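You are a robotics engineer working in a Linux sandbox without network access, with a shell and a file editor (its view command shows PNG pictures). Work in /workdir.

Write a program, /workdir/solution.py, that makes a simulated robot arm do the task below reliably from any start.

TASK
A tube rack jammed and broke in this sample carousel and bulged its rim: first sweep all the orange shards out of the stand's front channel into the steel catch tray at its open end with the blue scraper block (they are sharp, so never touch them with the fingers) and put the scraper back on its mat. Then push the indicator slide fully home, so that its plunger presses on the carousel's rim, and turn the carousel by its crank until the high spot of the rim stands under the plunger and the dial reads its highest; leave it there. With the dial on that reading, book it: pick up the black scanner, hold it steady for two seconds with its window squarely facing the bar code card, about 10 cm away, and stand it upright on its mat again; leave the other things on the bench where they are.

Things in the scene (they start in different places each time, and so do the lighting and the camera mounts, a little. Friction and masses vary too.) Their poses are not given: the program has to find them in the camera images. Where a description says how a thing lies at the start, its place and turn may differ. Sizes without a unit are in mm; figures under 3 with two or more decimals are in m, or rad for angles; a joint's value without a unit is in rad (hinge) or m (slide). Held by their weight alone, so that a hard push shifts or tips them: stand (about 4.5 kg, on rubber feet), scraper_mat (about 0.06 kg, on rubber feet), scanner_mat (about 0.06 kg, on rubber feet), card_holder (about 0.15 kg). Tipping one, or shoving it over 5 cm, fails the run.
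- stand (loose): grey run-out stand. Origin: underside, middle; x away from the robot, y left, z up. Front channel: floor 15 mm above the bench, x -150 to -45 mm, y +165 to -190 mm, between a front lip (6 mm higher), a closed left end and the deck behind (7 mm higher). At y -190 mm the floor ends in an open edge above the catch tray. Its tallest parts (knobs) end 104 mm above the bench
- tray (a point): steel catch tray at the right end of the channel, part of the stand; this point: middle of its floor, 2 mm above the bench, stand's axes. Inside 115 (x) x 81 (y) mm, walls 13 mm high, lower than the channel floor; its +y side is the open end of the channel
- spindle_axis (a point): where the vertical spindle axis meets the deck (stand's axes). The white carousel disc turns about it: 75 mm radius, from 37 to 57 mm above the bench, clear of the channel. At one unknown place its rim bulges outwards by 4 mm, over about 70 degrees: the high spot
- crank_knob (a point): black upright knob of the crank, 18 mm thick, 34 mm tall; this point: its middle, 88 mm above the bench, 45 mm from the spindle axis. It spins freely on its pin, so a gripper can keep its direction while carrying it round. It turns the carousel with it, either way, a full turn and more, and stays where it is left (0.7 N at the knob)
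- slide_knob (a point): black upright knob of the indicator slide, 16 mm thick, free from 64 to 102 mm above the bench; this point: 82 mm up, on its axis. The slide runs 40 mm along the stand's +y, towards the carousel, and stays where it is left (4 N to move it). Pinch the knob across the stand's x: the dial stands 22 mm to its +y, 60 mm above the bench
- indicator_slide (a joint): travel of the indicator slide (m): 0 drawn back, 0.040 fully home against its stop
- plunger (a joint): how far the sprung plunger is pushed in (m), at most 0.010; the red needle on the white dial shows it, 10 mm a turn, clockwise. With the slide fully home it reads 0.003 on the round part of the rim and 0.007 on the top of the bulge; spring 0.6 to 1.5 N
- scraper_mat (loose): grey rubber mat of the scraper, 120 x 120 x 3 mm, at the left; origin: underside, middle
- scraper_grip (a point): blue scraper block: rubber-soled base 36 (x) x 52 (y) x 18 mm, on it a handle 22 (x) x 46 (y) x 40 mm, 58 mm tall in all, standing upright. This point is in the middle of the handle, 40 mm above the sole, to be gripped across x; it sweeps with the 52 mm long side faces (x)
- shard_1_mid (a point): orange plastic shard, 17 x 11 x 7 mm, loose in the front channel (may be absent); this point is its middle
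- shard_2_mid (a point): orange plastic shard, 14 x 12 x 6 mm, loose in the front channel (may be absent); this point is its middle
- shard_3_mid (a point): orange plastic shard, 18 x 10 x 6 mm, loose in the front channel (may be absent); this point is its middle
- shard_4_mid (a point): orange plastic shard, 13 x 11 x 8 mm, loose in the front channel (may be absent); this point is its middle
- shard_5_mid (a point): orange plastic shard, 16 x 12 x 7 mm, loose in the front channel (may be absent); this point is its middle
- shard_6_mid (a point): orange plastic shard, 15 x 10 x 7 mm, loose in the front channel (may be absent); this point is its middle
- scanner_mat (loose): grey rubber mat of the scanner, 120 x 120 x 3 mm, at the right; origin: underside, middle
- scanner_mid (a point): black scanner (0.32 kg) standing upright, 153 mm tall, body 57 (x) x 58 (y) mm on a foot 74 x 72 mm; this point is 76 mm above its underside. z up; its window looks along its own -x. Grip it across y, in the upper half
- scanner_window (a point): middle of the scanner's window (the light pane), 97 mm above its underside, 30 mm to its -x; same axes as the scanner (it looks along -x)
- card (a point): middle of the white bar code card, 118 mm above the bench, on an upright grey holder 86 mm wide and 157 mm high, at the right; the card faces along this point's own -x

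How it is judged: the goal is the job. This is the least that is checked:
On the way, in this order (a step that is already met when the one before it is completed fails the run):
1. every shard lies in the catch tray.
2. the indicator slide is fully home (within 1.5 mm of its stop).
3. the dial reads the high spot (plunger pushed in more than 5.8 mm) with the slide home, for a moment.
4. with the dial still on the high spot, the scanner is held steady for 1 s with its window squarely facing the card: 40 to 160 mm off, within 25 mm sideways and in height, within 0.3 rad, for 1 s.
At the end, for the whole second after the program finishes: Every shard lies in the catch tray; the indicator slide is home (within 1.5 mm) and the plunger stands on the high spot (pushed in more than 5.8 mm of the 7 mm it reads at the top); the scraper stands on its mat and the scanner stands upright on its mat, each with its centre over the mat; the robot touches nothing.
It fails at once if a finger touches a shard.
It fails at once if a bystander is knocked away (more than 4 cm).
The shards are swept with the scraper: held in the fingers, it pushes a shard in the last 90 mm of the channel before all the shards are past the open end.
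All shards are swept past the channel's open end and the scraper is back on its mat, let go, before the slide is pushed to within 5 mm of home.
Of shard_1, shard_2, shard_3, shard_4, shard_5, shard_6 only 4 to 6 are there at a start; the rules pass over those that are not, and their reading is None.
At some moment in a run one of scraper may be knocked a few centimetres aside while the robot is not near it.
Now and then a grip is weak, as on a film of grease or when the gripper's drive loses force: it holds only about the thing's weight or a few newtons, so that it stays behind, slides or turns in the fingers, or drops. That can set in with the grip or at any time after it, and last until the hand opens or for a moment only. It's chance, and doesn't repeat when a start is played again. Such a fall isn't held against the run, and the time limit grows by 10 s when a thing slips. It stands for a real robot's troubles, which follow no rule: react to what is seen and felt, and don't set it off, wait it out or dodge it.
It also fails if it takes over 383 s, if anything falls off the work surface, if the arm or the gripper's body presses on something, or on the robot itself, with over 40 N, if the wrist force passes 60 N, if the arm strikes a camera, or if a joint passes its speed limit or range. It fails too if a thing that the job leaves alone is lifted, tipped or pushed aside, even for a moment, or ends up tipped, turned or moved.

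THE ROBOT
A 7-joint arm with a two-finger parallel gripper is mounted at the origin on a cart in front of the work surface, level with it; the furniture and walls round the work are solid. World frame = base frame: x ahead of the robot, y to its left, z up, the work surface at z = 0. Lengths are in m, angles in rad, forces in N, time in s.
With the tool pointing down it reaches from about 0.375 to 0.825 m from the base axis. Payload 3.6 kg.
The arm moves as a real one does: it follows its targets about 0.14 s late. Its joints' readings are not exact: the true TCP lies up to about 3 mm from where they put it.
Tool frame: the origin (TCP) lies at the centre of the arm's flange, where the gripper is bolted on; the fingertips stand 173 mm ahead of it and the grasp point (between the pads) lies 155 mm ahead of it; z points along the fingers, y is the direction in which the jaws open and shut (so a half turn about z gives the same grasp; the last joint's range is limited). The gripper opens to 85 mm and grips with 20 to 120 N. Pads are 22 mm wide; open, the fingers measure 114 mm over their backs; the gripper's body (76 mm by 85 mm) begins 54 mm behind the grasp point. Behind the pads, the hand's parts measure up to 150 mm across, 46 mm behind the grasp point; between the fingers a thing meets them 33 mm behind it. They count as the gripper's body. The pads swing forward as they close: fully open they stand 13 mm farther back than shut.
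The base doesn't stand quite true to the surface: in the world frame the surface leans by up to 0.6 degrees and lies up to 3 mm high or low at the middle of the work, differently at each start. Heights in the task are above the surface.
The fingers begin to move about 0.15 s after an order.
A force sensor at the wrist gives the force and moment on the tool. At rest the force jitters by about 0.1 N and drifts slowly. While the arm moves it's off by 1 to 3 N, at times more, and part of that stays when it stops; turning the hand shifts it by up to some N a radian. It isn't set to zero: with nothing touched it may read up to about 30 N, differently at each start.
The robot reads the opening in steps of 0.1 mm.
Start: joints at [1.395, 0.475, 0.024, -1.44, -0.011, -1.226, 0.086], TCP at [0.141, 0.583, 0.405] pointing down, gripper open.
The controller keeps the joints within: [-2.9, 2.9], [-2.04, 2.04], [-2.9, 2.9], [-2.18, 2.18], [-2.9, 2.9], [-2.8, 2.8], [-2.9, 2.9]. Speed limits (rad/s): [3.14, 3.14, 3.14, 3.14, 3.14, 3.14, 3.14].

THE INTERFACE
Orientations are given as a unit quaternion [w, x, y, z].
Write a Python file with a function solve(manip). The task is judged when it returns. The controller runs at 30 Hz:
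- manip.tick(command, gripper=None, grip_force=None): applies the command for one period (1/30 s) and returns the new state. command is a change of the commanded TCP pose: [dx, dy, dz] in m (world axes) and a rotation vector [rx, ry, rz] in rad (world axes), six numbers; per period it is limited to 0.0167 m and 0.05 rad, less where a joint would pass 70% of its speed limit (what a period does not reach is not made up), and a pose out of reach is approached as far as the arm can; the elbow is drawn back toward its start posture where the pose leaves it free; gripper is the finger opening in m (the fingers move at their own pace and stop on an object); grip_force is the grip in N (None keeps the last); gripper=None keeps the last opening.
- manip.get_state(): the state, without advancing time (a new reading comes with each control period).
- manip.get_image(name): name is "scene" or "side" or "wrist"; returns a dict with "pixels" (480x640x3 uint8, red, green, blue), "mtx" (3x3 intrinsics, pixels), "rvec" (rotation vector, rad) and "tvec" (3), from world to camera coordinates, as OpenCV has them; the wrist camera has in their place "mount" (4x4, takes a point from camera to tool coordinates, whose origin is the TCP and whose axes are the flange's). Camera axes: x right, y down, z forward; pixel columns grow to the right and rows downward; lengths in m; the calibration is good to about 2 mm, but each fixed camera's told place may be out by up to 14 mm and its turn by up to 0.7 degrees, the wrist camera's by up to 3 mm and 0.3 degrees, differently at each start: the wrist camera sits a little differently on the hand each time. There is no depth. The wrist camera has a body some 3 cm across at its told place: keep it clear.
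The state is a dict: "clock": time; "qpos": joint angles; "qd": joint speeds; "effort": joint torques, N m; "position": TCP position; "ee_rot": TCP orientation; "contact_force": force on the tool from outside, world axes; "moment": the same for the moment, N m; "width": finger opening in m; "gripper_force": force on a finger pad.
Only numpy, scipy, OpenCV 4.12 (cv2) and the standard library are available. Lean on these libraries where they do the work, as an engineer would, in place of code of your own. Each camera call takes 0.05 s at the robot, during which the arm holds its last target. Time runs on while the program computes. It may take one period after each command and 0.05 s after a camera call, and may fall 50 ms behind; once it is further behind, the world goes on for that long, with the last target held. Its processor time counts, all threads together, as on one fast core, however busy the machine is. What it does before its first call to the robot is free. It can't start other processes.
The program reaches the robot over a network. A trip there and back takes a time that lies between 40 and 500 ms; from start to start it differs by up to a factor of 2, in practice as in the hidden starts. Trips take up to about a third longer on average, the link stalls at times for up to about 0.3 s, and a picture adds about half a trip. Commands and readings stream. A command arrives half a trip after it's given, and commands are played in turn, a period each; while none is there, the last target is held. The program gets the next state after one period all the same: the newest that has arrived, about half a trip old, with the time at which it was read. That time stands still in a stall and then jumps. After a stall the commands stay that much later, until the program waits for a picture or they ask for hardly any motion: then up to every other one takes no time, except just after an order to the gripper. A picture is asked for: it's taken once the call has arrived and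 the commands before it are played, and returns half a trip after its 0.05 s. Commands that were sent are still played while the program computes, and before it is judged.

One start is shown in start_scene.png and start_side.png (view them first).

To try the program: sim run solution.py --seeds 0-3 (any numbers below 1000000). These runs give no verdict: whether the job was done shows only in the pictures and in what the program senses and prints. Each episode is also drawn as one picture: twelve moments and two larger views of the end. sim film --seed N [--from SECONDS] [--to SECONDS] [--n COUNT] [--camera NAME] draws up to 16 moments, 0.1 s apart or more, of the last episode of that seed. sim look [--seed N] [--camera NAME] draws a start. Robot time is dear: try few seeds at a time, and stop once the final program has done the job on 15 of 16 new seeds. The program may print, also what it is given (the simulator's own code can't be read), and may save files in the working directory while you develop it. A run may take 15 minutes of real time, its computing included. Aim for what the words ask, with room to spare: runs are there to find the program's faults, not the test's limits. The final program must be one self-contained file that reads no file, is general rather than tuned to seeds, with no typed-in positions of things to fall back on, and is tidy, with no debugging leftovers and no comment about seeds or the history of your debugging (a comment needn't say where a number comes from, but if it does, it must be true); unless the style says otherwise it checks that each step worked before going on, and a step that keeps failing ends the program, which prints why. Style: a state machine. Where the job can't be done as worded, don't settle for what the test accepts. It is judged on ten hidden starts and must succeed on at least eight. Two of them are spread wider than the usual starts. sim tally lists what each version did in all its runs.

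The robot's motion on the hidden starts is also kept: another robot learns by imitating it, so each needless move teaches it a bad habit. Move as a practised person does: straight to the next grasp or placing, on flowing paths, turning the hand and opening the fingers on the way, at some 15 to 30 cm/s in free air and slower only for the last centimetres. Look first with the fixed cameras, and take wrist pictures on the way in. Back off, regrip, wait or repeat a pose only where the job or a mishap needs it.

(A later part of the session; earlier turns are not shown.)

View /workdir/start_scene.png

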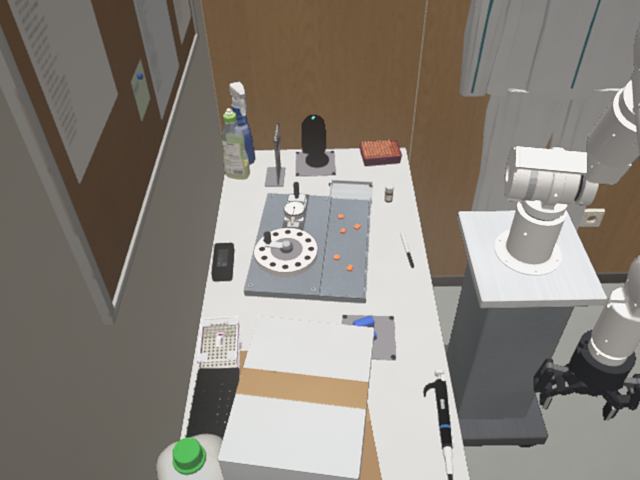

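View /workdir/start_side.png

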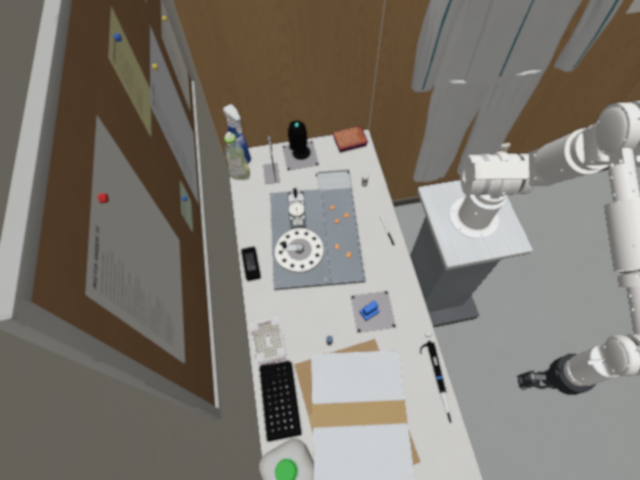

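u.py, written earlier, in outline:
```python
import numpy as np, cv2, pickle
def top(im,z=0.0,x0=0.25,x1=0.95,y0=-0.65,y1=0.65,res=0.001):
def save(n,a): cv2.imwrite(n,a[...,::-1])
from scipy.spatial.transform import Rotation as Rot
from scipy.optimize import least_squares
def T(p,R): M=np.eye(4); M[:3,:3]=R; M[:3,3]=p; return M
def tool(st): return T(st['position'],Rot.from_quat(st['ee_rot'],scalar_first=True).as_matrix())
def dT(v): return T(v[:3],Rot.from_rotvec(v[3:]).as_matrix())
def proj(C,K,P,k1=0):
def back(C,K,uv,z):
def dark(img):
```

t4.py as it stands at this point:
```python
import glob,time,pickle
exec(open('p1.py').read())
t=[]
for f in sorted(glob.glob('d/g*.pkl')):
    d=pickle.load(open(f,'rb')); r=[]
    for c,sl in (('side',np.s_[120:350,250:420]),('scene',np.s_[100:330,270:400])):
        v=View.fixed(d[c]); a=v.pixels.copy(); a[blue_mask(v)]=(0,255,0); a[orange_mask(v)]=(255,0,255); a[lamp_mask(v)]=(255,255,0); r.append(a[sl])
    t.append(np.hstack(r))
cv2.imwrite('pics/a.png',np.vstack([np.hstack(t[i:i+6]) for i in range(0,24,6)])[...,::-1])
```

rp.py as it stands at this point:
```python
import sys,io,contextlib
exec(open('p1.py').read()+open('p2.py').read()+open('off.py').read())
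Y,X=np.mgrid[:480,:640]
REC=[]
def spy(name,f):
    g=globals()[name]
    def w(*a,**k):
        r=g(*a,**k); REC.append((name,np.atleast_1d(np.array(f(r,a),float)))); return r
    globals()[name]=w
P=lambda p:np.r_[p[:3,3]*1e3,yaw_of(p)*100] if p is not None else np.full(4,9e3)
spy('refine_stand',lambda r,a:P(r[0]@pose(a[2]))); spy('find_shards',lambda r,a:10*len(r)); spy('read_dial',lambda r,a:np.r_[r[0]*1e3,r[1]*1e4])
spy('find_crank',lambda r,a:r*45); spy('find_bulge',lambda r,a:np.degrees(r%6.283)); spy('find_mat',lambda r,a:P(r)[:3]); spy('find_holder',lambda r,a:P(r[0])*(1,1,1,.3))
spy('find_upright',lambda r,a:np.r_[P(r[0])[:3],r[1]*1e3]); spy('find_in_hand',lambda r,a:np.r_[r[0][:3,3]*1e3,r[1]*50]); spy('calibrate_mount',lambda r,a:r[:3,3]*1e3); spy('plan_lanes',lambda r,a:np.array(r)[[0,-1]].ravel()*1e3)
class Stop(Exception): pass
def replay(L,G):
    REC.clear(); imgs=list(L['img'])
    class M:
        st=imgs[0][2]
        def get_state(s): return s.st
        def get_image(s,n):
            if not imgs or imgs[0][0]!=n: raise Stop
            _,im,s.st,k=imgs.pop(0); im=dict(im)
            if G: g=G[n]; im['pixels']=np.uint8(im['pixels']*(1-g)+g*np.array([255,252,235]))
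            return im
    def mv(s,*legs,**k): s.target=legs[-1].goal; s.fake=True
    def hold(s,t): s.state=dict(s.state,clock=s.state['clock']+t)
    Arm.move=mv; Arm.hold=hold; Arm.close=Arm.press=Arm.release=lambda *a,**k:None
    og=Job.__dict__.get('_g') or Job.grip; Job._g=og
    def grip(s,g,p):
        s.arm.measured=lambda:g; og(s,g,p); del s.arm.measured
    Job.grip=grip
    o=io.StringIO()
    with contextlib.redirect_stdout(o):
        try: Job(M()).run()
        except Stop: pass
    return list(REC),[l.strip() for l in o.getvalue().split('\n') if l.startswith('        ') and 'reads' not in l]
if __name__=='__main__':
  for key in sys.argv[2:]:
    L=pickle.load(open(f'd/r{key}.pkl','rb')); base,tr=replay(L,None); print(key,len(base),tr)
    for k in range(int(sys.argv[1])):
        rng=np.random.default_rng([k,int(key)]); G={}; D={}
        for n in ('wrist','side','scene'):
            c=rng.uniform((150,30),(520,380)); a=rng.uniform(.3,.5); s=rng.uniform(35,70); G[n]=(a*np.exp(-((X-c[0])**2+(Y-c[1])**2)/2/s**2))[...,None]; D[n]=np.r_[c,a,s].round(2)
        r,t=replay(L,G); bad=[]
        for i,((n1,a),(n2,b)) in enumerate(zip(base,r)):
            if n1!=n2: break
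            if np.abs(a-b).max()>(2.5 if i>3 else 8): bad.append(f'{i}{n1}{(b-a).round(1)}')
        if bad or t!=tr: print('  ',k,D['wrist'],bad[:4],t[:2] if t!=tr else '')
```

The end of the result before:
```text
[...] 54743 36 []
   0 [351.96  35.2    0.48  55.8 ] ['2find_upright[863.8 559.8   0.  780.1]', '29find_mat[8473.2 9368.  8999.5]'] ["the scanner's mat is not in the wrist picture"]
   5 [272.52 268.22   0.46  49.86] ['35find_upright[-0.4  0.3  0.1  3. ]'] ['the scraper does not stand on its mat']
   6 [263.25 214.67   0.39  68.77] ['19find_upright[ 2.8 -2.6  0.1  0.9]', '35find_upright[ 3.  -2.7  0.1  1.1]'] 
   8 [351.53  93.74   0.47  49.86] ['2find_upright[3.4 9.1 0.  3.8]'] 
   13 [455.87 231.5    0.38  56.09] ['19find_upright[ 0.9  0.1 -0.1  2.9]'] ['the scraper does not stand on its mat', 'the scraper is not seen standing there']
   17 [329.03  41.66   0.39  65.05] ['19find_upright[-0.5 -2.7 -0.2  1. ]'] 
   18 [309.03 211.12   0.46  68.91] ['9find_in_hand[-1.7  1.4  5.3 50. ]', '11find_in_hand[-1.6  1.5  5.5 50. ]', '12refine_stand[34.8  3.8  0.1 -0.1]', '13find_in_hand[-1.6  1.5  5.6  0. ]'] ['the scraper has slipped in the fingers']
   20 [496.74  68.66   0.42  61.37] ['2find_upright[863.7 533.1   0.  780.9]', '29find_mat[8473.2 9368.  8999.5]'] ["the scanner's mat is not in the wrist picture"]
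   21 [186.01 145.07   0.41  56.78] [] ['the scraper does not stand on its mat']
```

```bash
cd /workdir && python3 - <<'E'
from u import *
import glob
t=[]
for f in sorted(glob.glob('d/r*.pkl')):
    L=pickle.load(open(f,'rb')); m=np.min([im['pixels'] for n,im,_,_ in L['img'] if n=='wrist'],0)
    t.append(cv2.putText(cv2.resize(np.clip(m*1.8,0,255).astype(np.uint8),None,fx=.4,fy=.4,interpolation=cv2.INTER_AREA),f[3:8],(0,20),0,.6,(255,0,0),2))
t+=[t[0]*0]*(-len(t)%6)
for f in sorted(glob.glob('d/g*.pkl')):
    t.append(cv2.resize(pickle.load(open(f,'rb'))['side']['pixels'],None,fx=.4,fy=.4,interpolation=cv2.INTER_AREA))
for f in sorted(glob.glob('d/g*.pkl')):
    t.append(cv2.resize(pickle.load(open(f,'rb'))['wrist']['pixels'],None,fx=.4,fy=.4,interpolation=cv2.INTER_AREA))
save('pics/a.png',np.vstack([np.hstack(t[i:i+6]) for i in range(0,len(t),6)]))
E
```

View /workdir/pics/a.png

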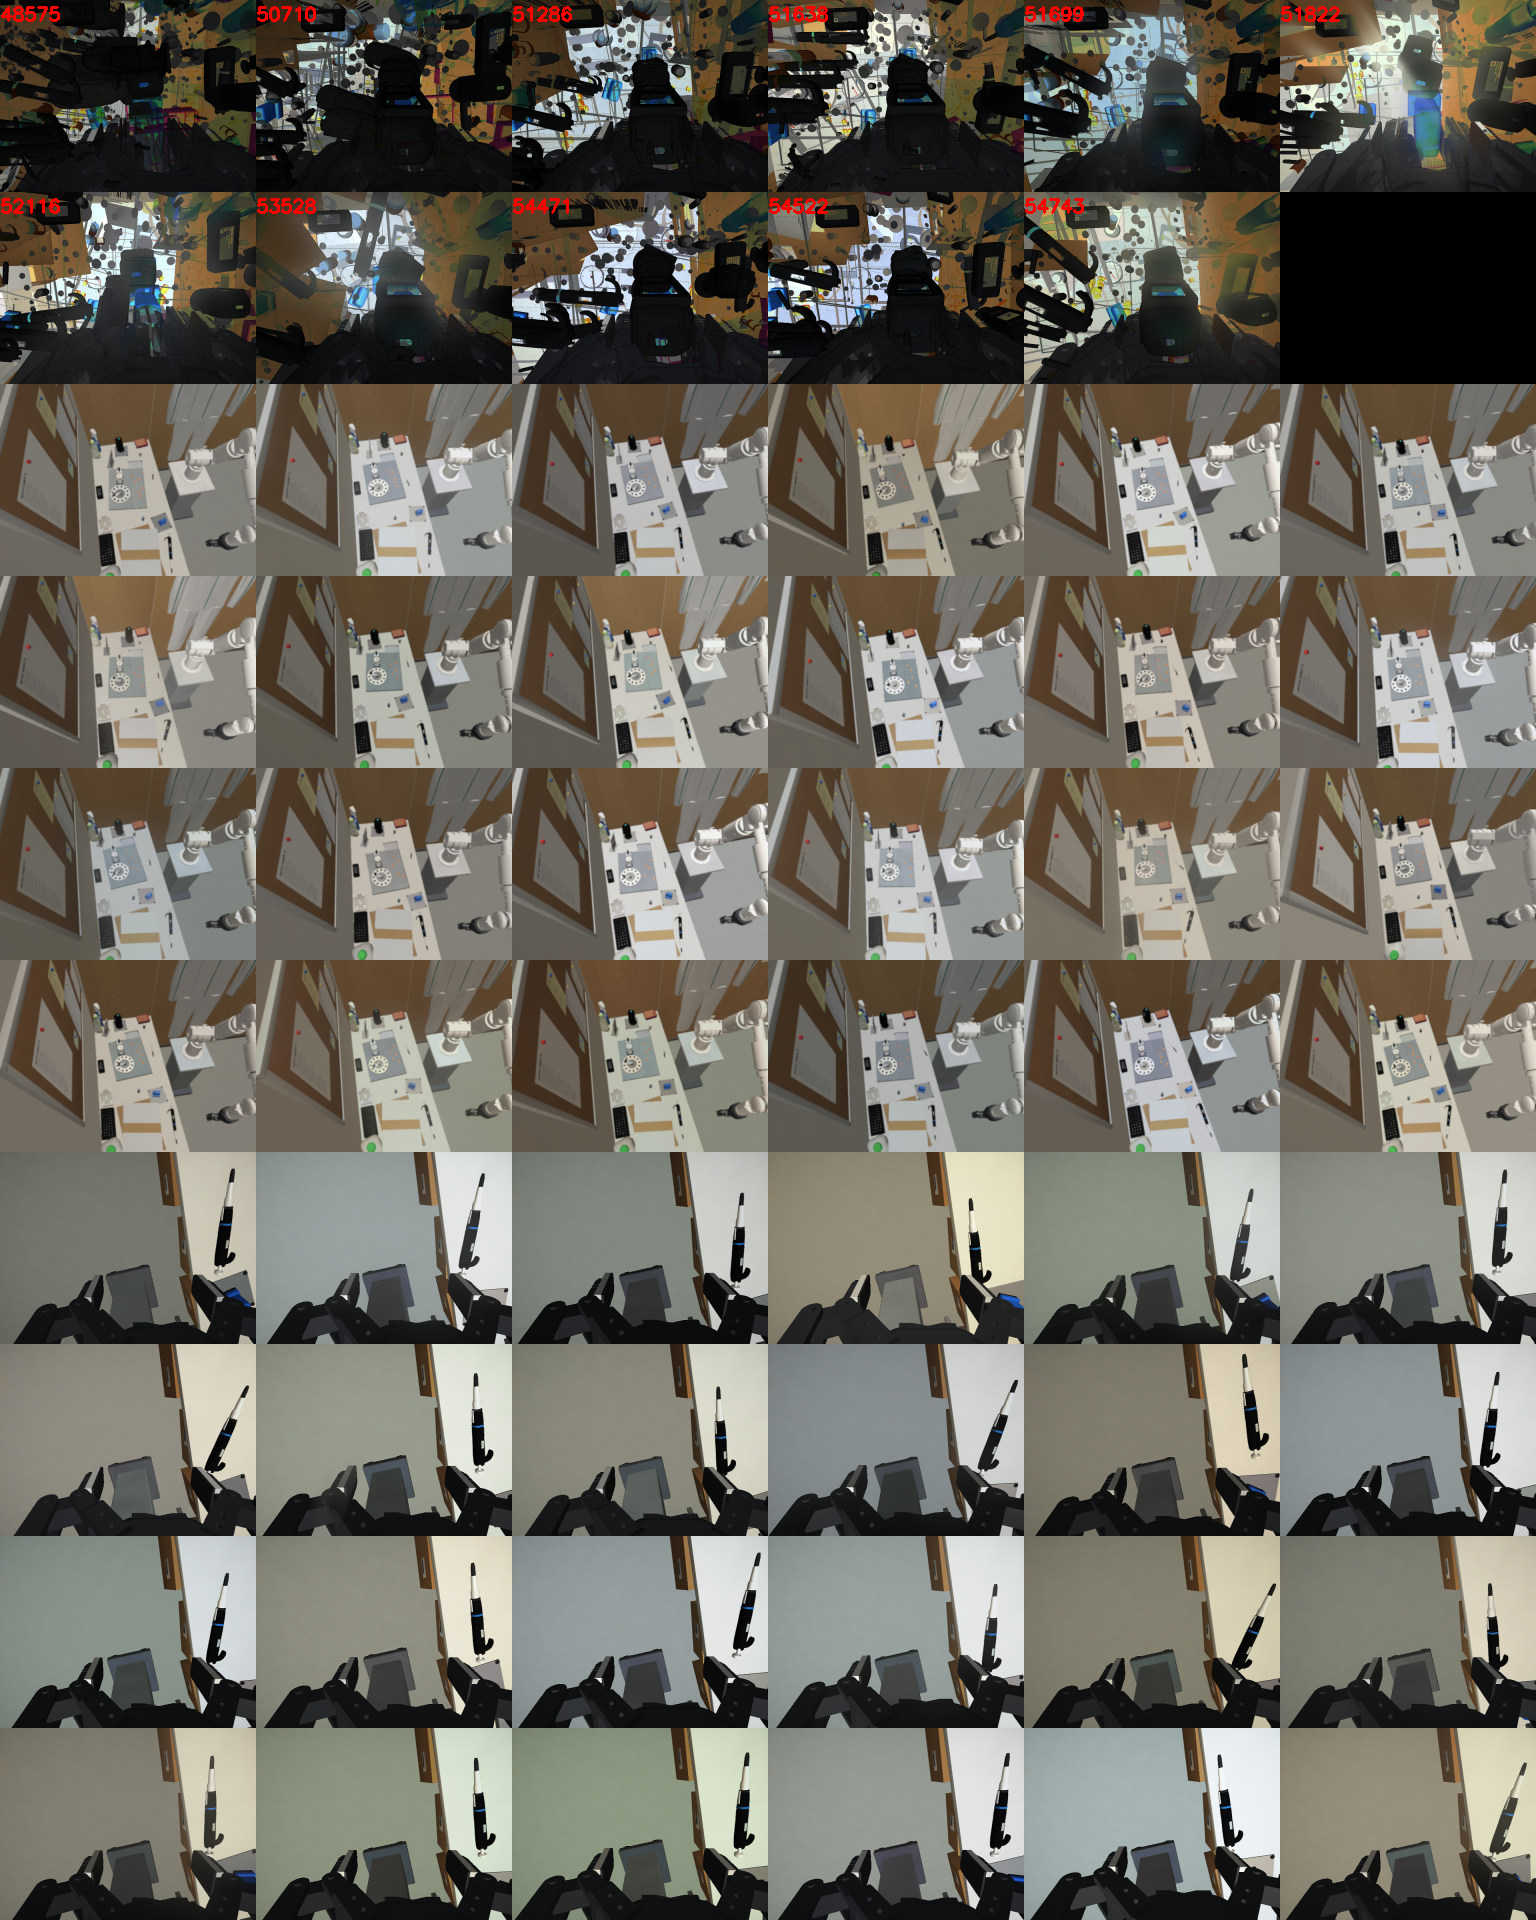

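```bash
cd /workdir && python3 - <<'E'
exec(open('p1.py').read()+open('off.py').read())
L,V,H=load('51822'); t=[]
for i in (0,4,5,9,13,15):
    im=V[i].pixels.copy(); 
    cv2.drawContours(im,cv2.findContours(blue_mask(V[i]).astype(np.uint8),cv2.RETR_LIST,cv2.CHAIN_APPROX_NONE)[0],-1,(255,0,0)); t.append(im)
cv2.imwrite('pics/a.png',np.vstack([np.hstack(t[:3]),np.hstack(t[3:])])[...,::-1])
for key in ('51822','51699','48575','54522','54743','51286','54471'):
    L,V,H=load(key); v=V[5] if key!='48575' else V[10]; print(key,[v.pixels[y-1:y+2,x-1:x+2].mean((0,1)).round().tolist() for x,y in ((350,242),(365,262),(322,270),(370,330),(420,220),(420,150))])
E
```

View /workdir/pics/a.png

```text
51822 [[59.0, 91.0, 162.0], [43.0, 64.0, 113.0], [58.0, 86.0, 150.0], [35.0, 74.0, 162.0], [123.0, 136.0, 135.0], [239.0, 238.0, 223.0]]
51699 [[21.0, 37.0, 63.0], [16.0, 30.0, 52.0], [37.0, 62.0, 100.0], [32.0, 83.0, 161.0], [94.0, 116.0, 132.0], [95.0, 116.0, 130.0]]
48575 [[8.0, 25.0, 57.0], [7.0, 25.0, 60.0], [76.0, 89.0, 109.0], [21.0, 64.0, 148.0], [123.0, 130.0, 126.0], [191.0, 190.0, 176.0]]
54522 [[24.0, 60.0, 119.0], [8.0, 25.0, 56.0], [78.0, 92.0, 122.0], [42.0, 114.0, 228.0], [111.0, 122.0, 143.0], [238.0, 244.0, 249.0]]
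54743 [[33.0, 76.0, 152.0], [21.0, 43.0, 85.0], [35.0, 85.0, 174.0], [31.0, 85.0, 178.0], [115.0, 127.0, 123.0], [118.0, 128.0, 122.0]]
51286 [[40.0, 108.0, 226.0], [10.0, 29.0, 68.0], [29.0, 86.0, 198.0], [36.0, 105.0, 228.0], [121.0, 132.0, 141.0], [237.0, 240.0, 243.0]]
54471 [[11.0, 30.0, 74.0], [12.0, 34.0, 82.0], [90.0, 104.0, 132.0], [33.0, 89.0, 204.0], [125.0, 134.0, 147.0], [138.0, 140.0, 143.0]]
```

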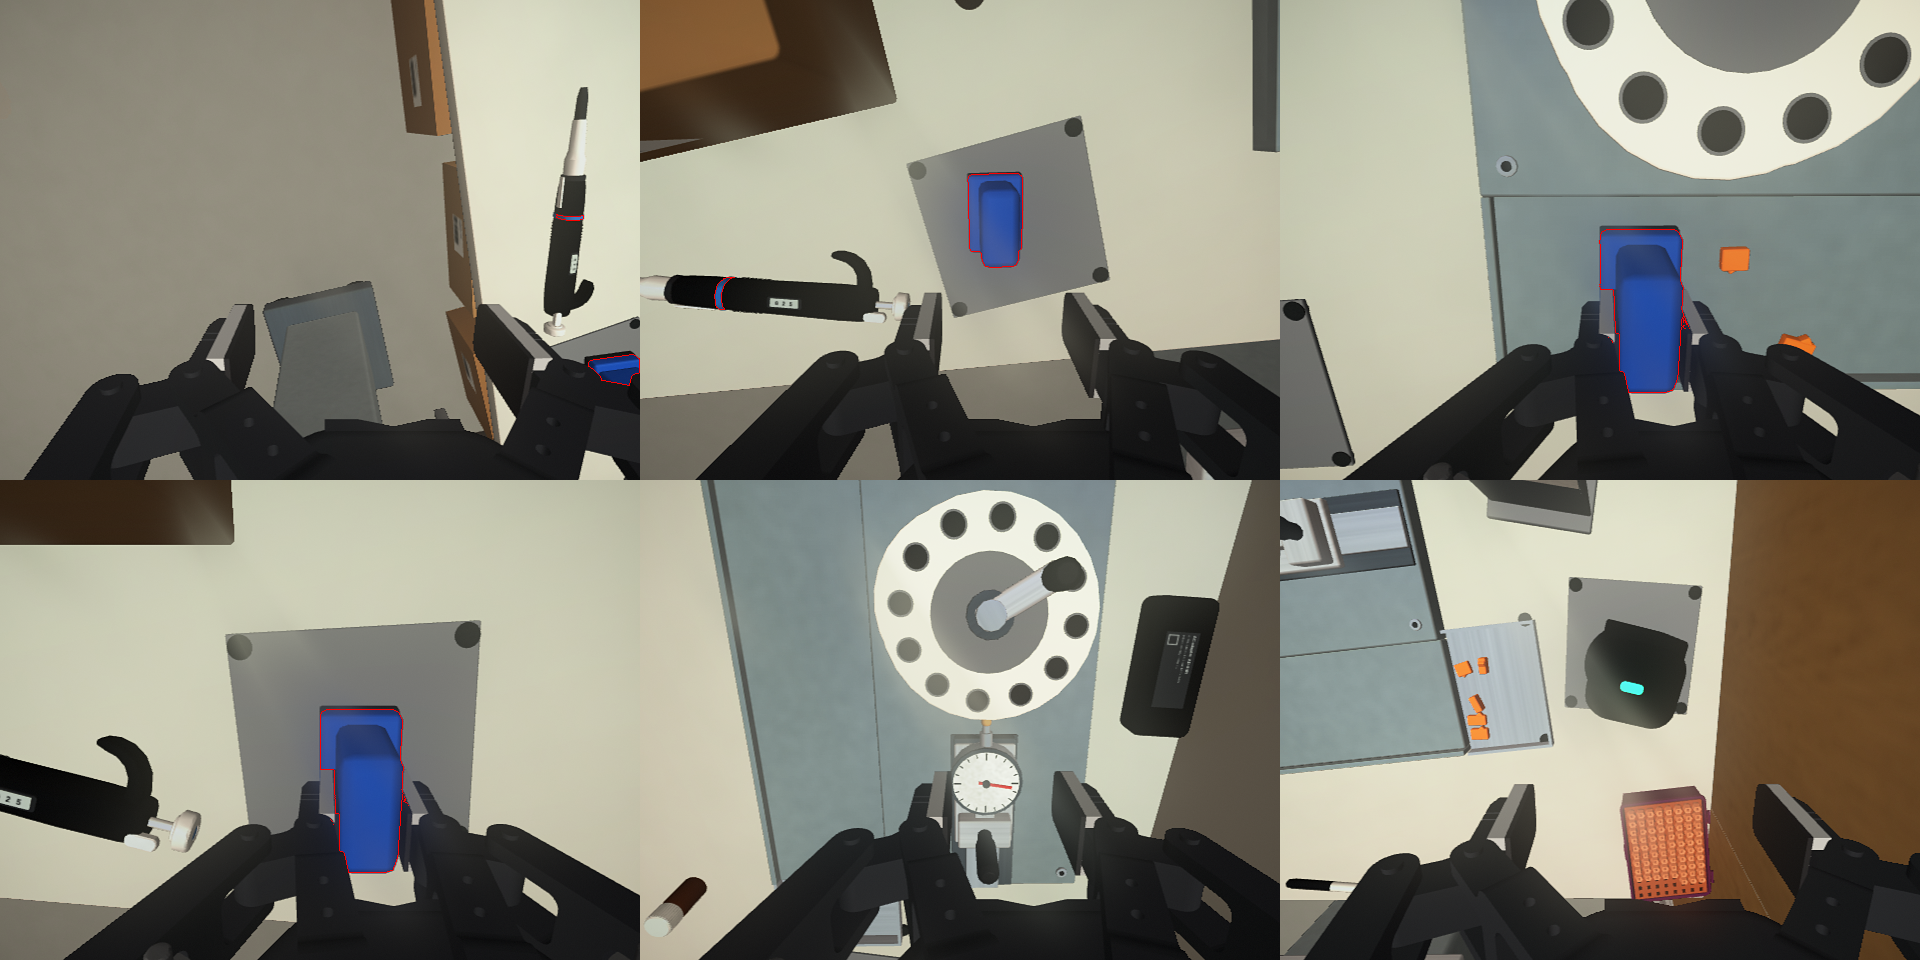

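```bash
cd /workdir && python3 - <<'E'
s=open('rp.py').read()
s=s.replace("g*np.array([255,252,235]))","g*cv2.resize(cv2.GaussianBlur(cv2.resize(im['pixels'],(160,120),interpolation=cv2.INTER_AREA).astype(np.float32),(0,0),SG),(640,480)))")
s=s.replace("a=rng.uniform(.3,.5); s=rng.uniform(35,70);","a=rng.uniform(.4,.65) if n=='wrist' else rng.uniform(.2,.4); s=rng.uniform(30,70); SG=rng.uniform(6,16);")
open('rp.py','w').write(s)
E
python3 rp.py 30 51699 54522 54743 54471
```

```text
51699 22 []
   16 [299.26 212.93   0.4   55.95] ['17find_in_hand[-1.   0.9  3.7 50. ]'] 
   17 [311.61 303.43   0.62  39.28] ['17find_in_hand[-0.8  0.8  3.5 50. ]'] 
   24 [222.34 154.87   0.52  31.17] [] ['the scraper does not stand on its mat']
54522 41 ['the scraper does not stand on its mat']
   18 [424.86 352.81   0.45  58.99] ['9find_in_hand[-0.2 -0.3 -6.1 50. ]', '12refine_stand[ 37.1 -31.1   0.1  -0. ]', '14refine_stand[-61.8 252.3   0.1  -0.1]'] ['the scraper has slipped in the fingers']
   20 [279.46 213.58   0.58  66.02] ['9find_in_hand[  4.4  -4.9 -18.2  50. ]', '11find_in_hand[  3.8  -4.5 -16.7  50. ]', '12refine_stand[ 37.1 -31.    0.2   0. ]', '13find_in_hand[  3.7  -4.1 -15.6  50. ]'] ['the scraper has slipped in the fingers', 'the scraper has slipped in the fingers']
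   27 [393.47 305.2    0.63  47.1 ] ['22find_in_hand[-1.  -0.2 -2.7 50. ]'] 
   28 [350.79  53.69   0.6   46.29] ['19find_upright[ 2.6 -3.1  0.1  0. ]', '24find_upright[ 2.6 -3.1  0.1  0. ]', '40find_upright[ 2.8 -3.1  0.1  0.1]'] 
54743 36 []
   15 [314.9  135.7    0.61  59.96] ['28find_holder[0.4 3.8 0.  1.4]'] 
   18 [309.03 211.12   0.6   68.75] ['19find_upright[2.8 0.4 0.1 0.9]', '35find_upright[3.  0.3 0.1 1.1]'] 
54471 47 ['shards are left in the channel', 'the scraper does not stand on its mat']
   4 [200.9  143.05   0.45  57.75] ['15find_shards[-10.]'] 
   28 [287.01  89.64   0.6   59.56] ['12refine_stand[ 0.2 -2.   3.1  0.5]', '14refine_stand[-0.2  1.2  2.8  0.5]', '19refine_stand[-0.5  0.9  2.7  0.5]', '21refine_stand[-0.4  0.7  2.8  0.5]']
```

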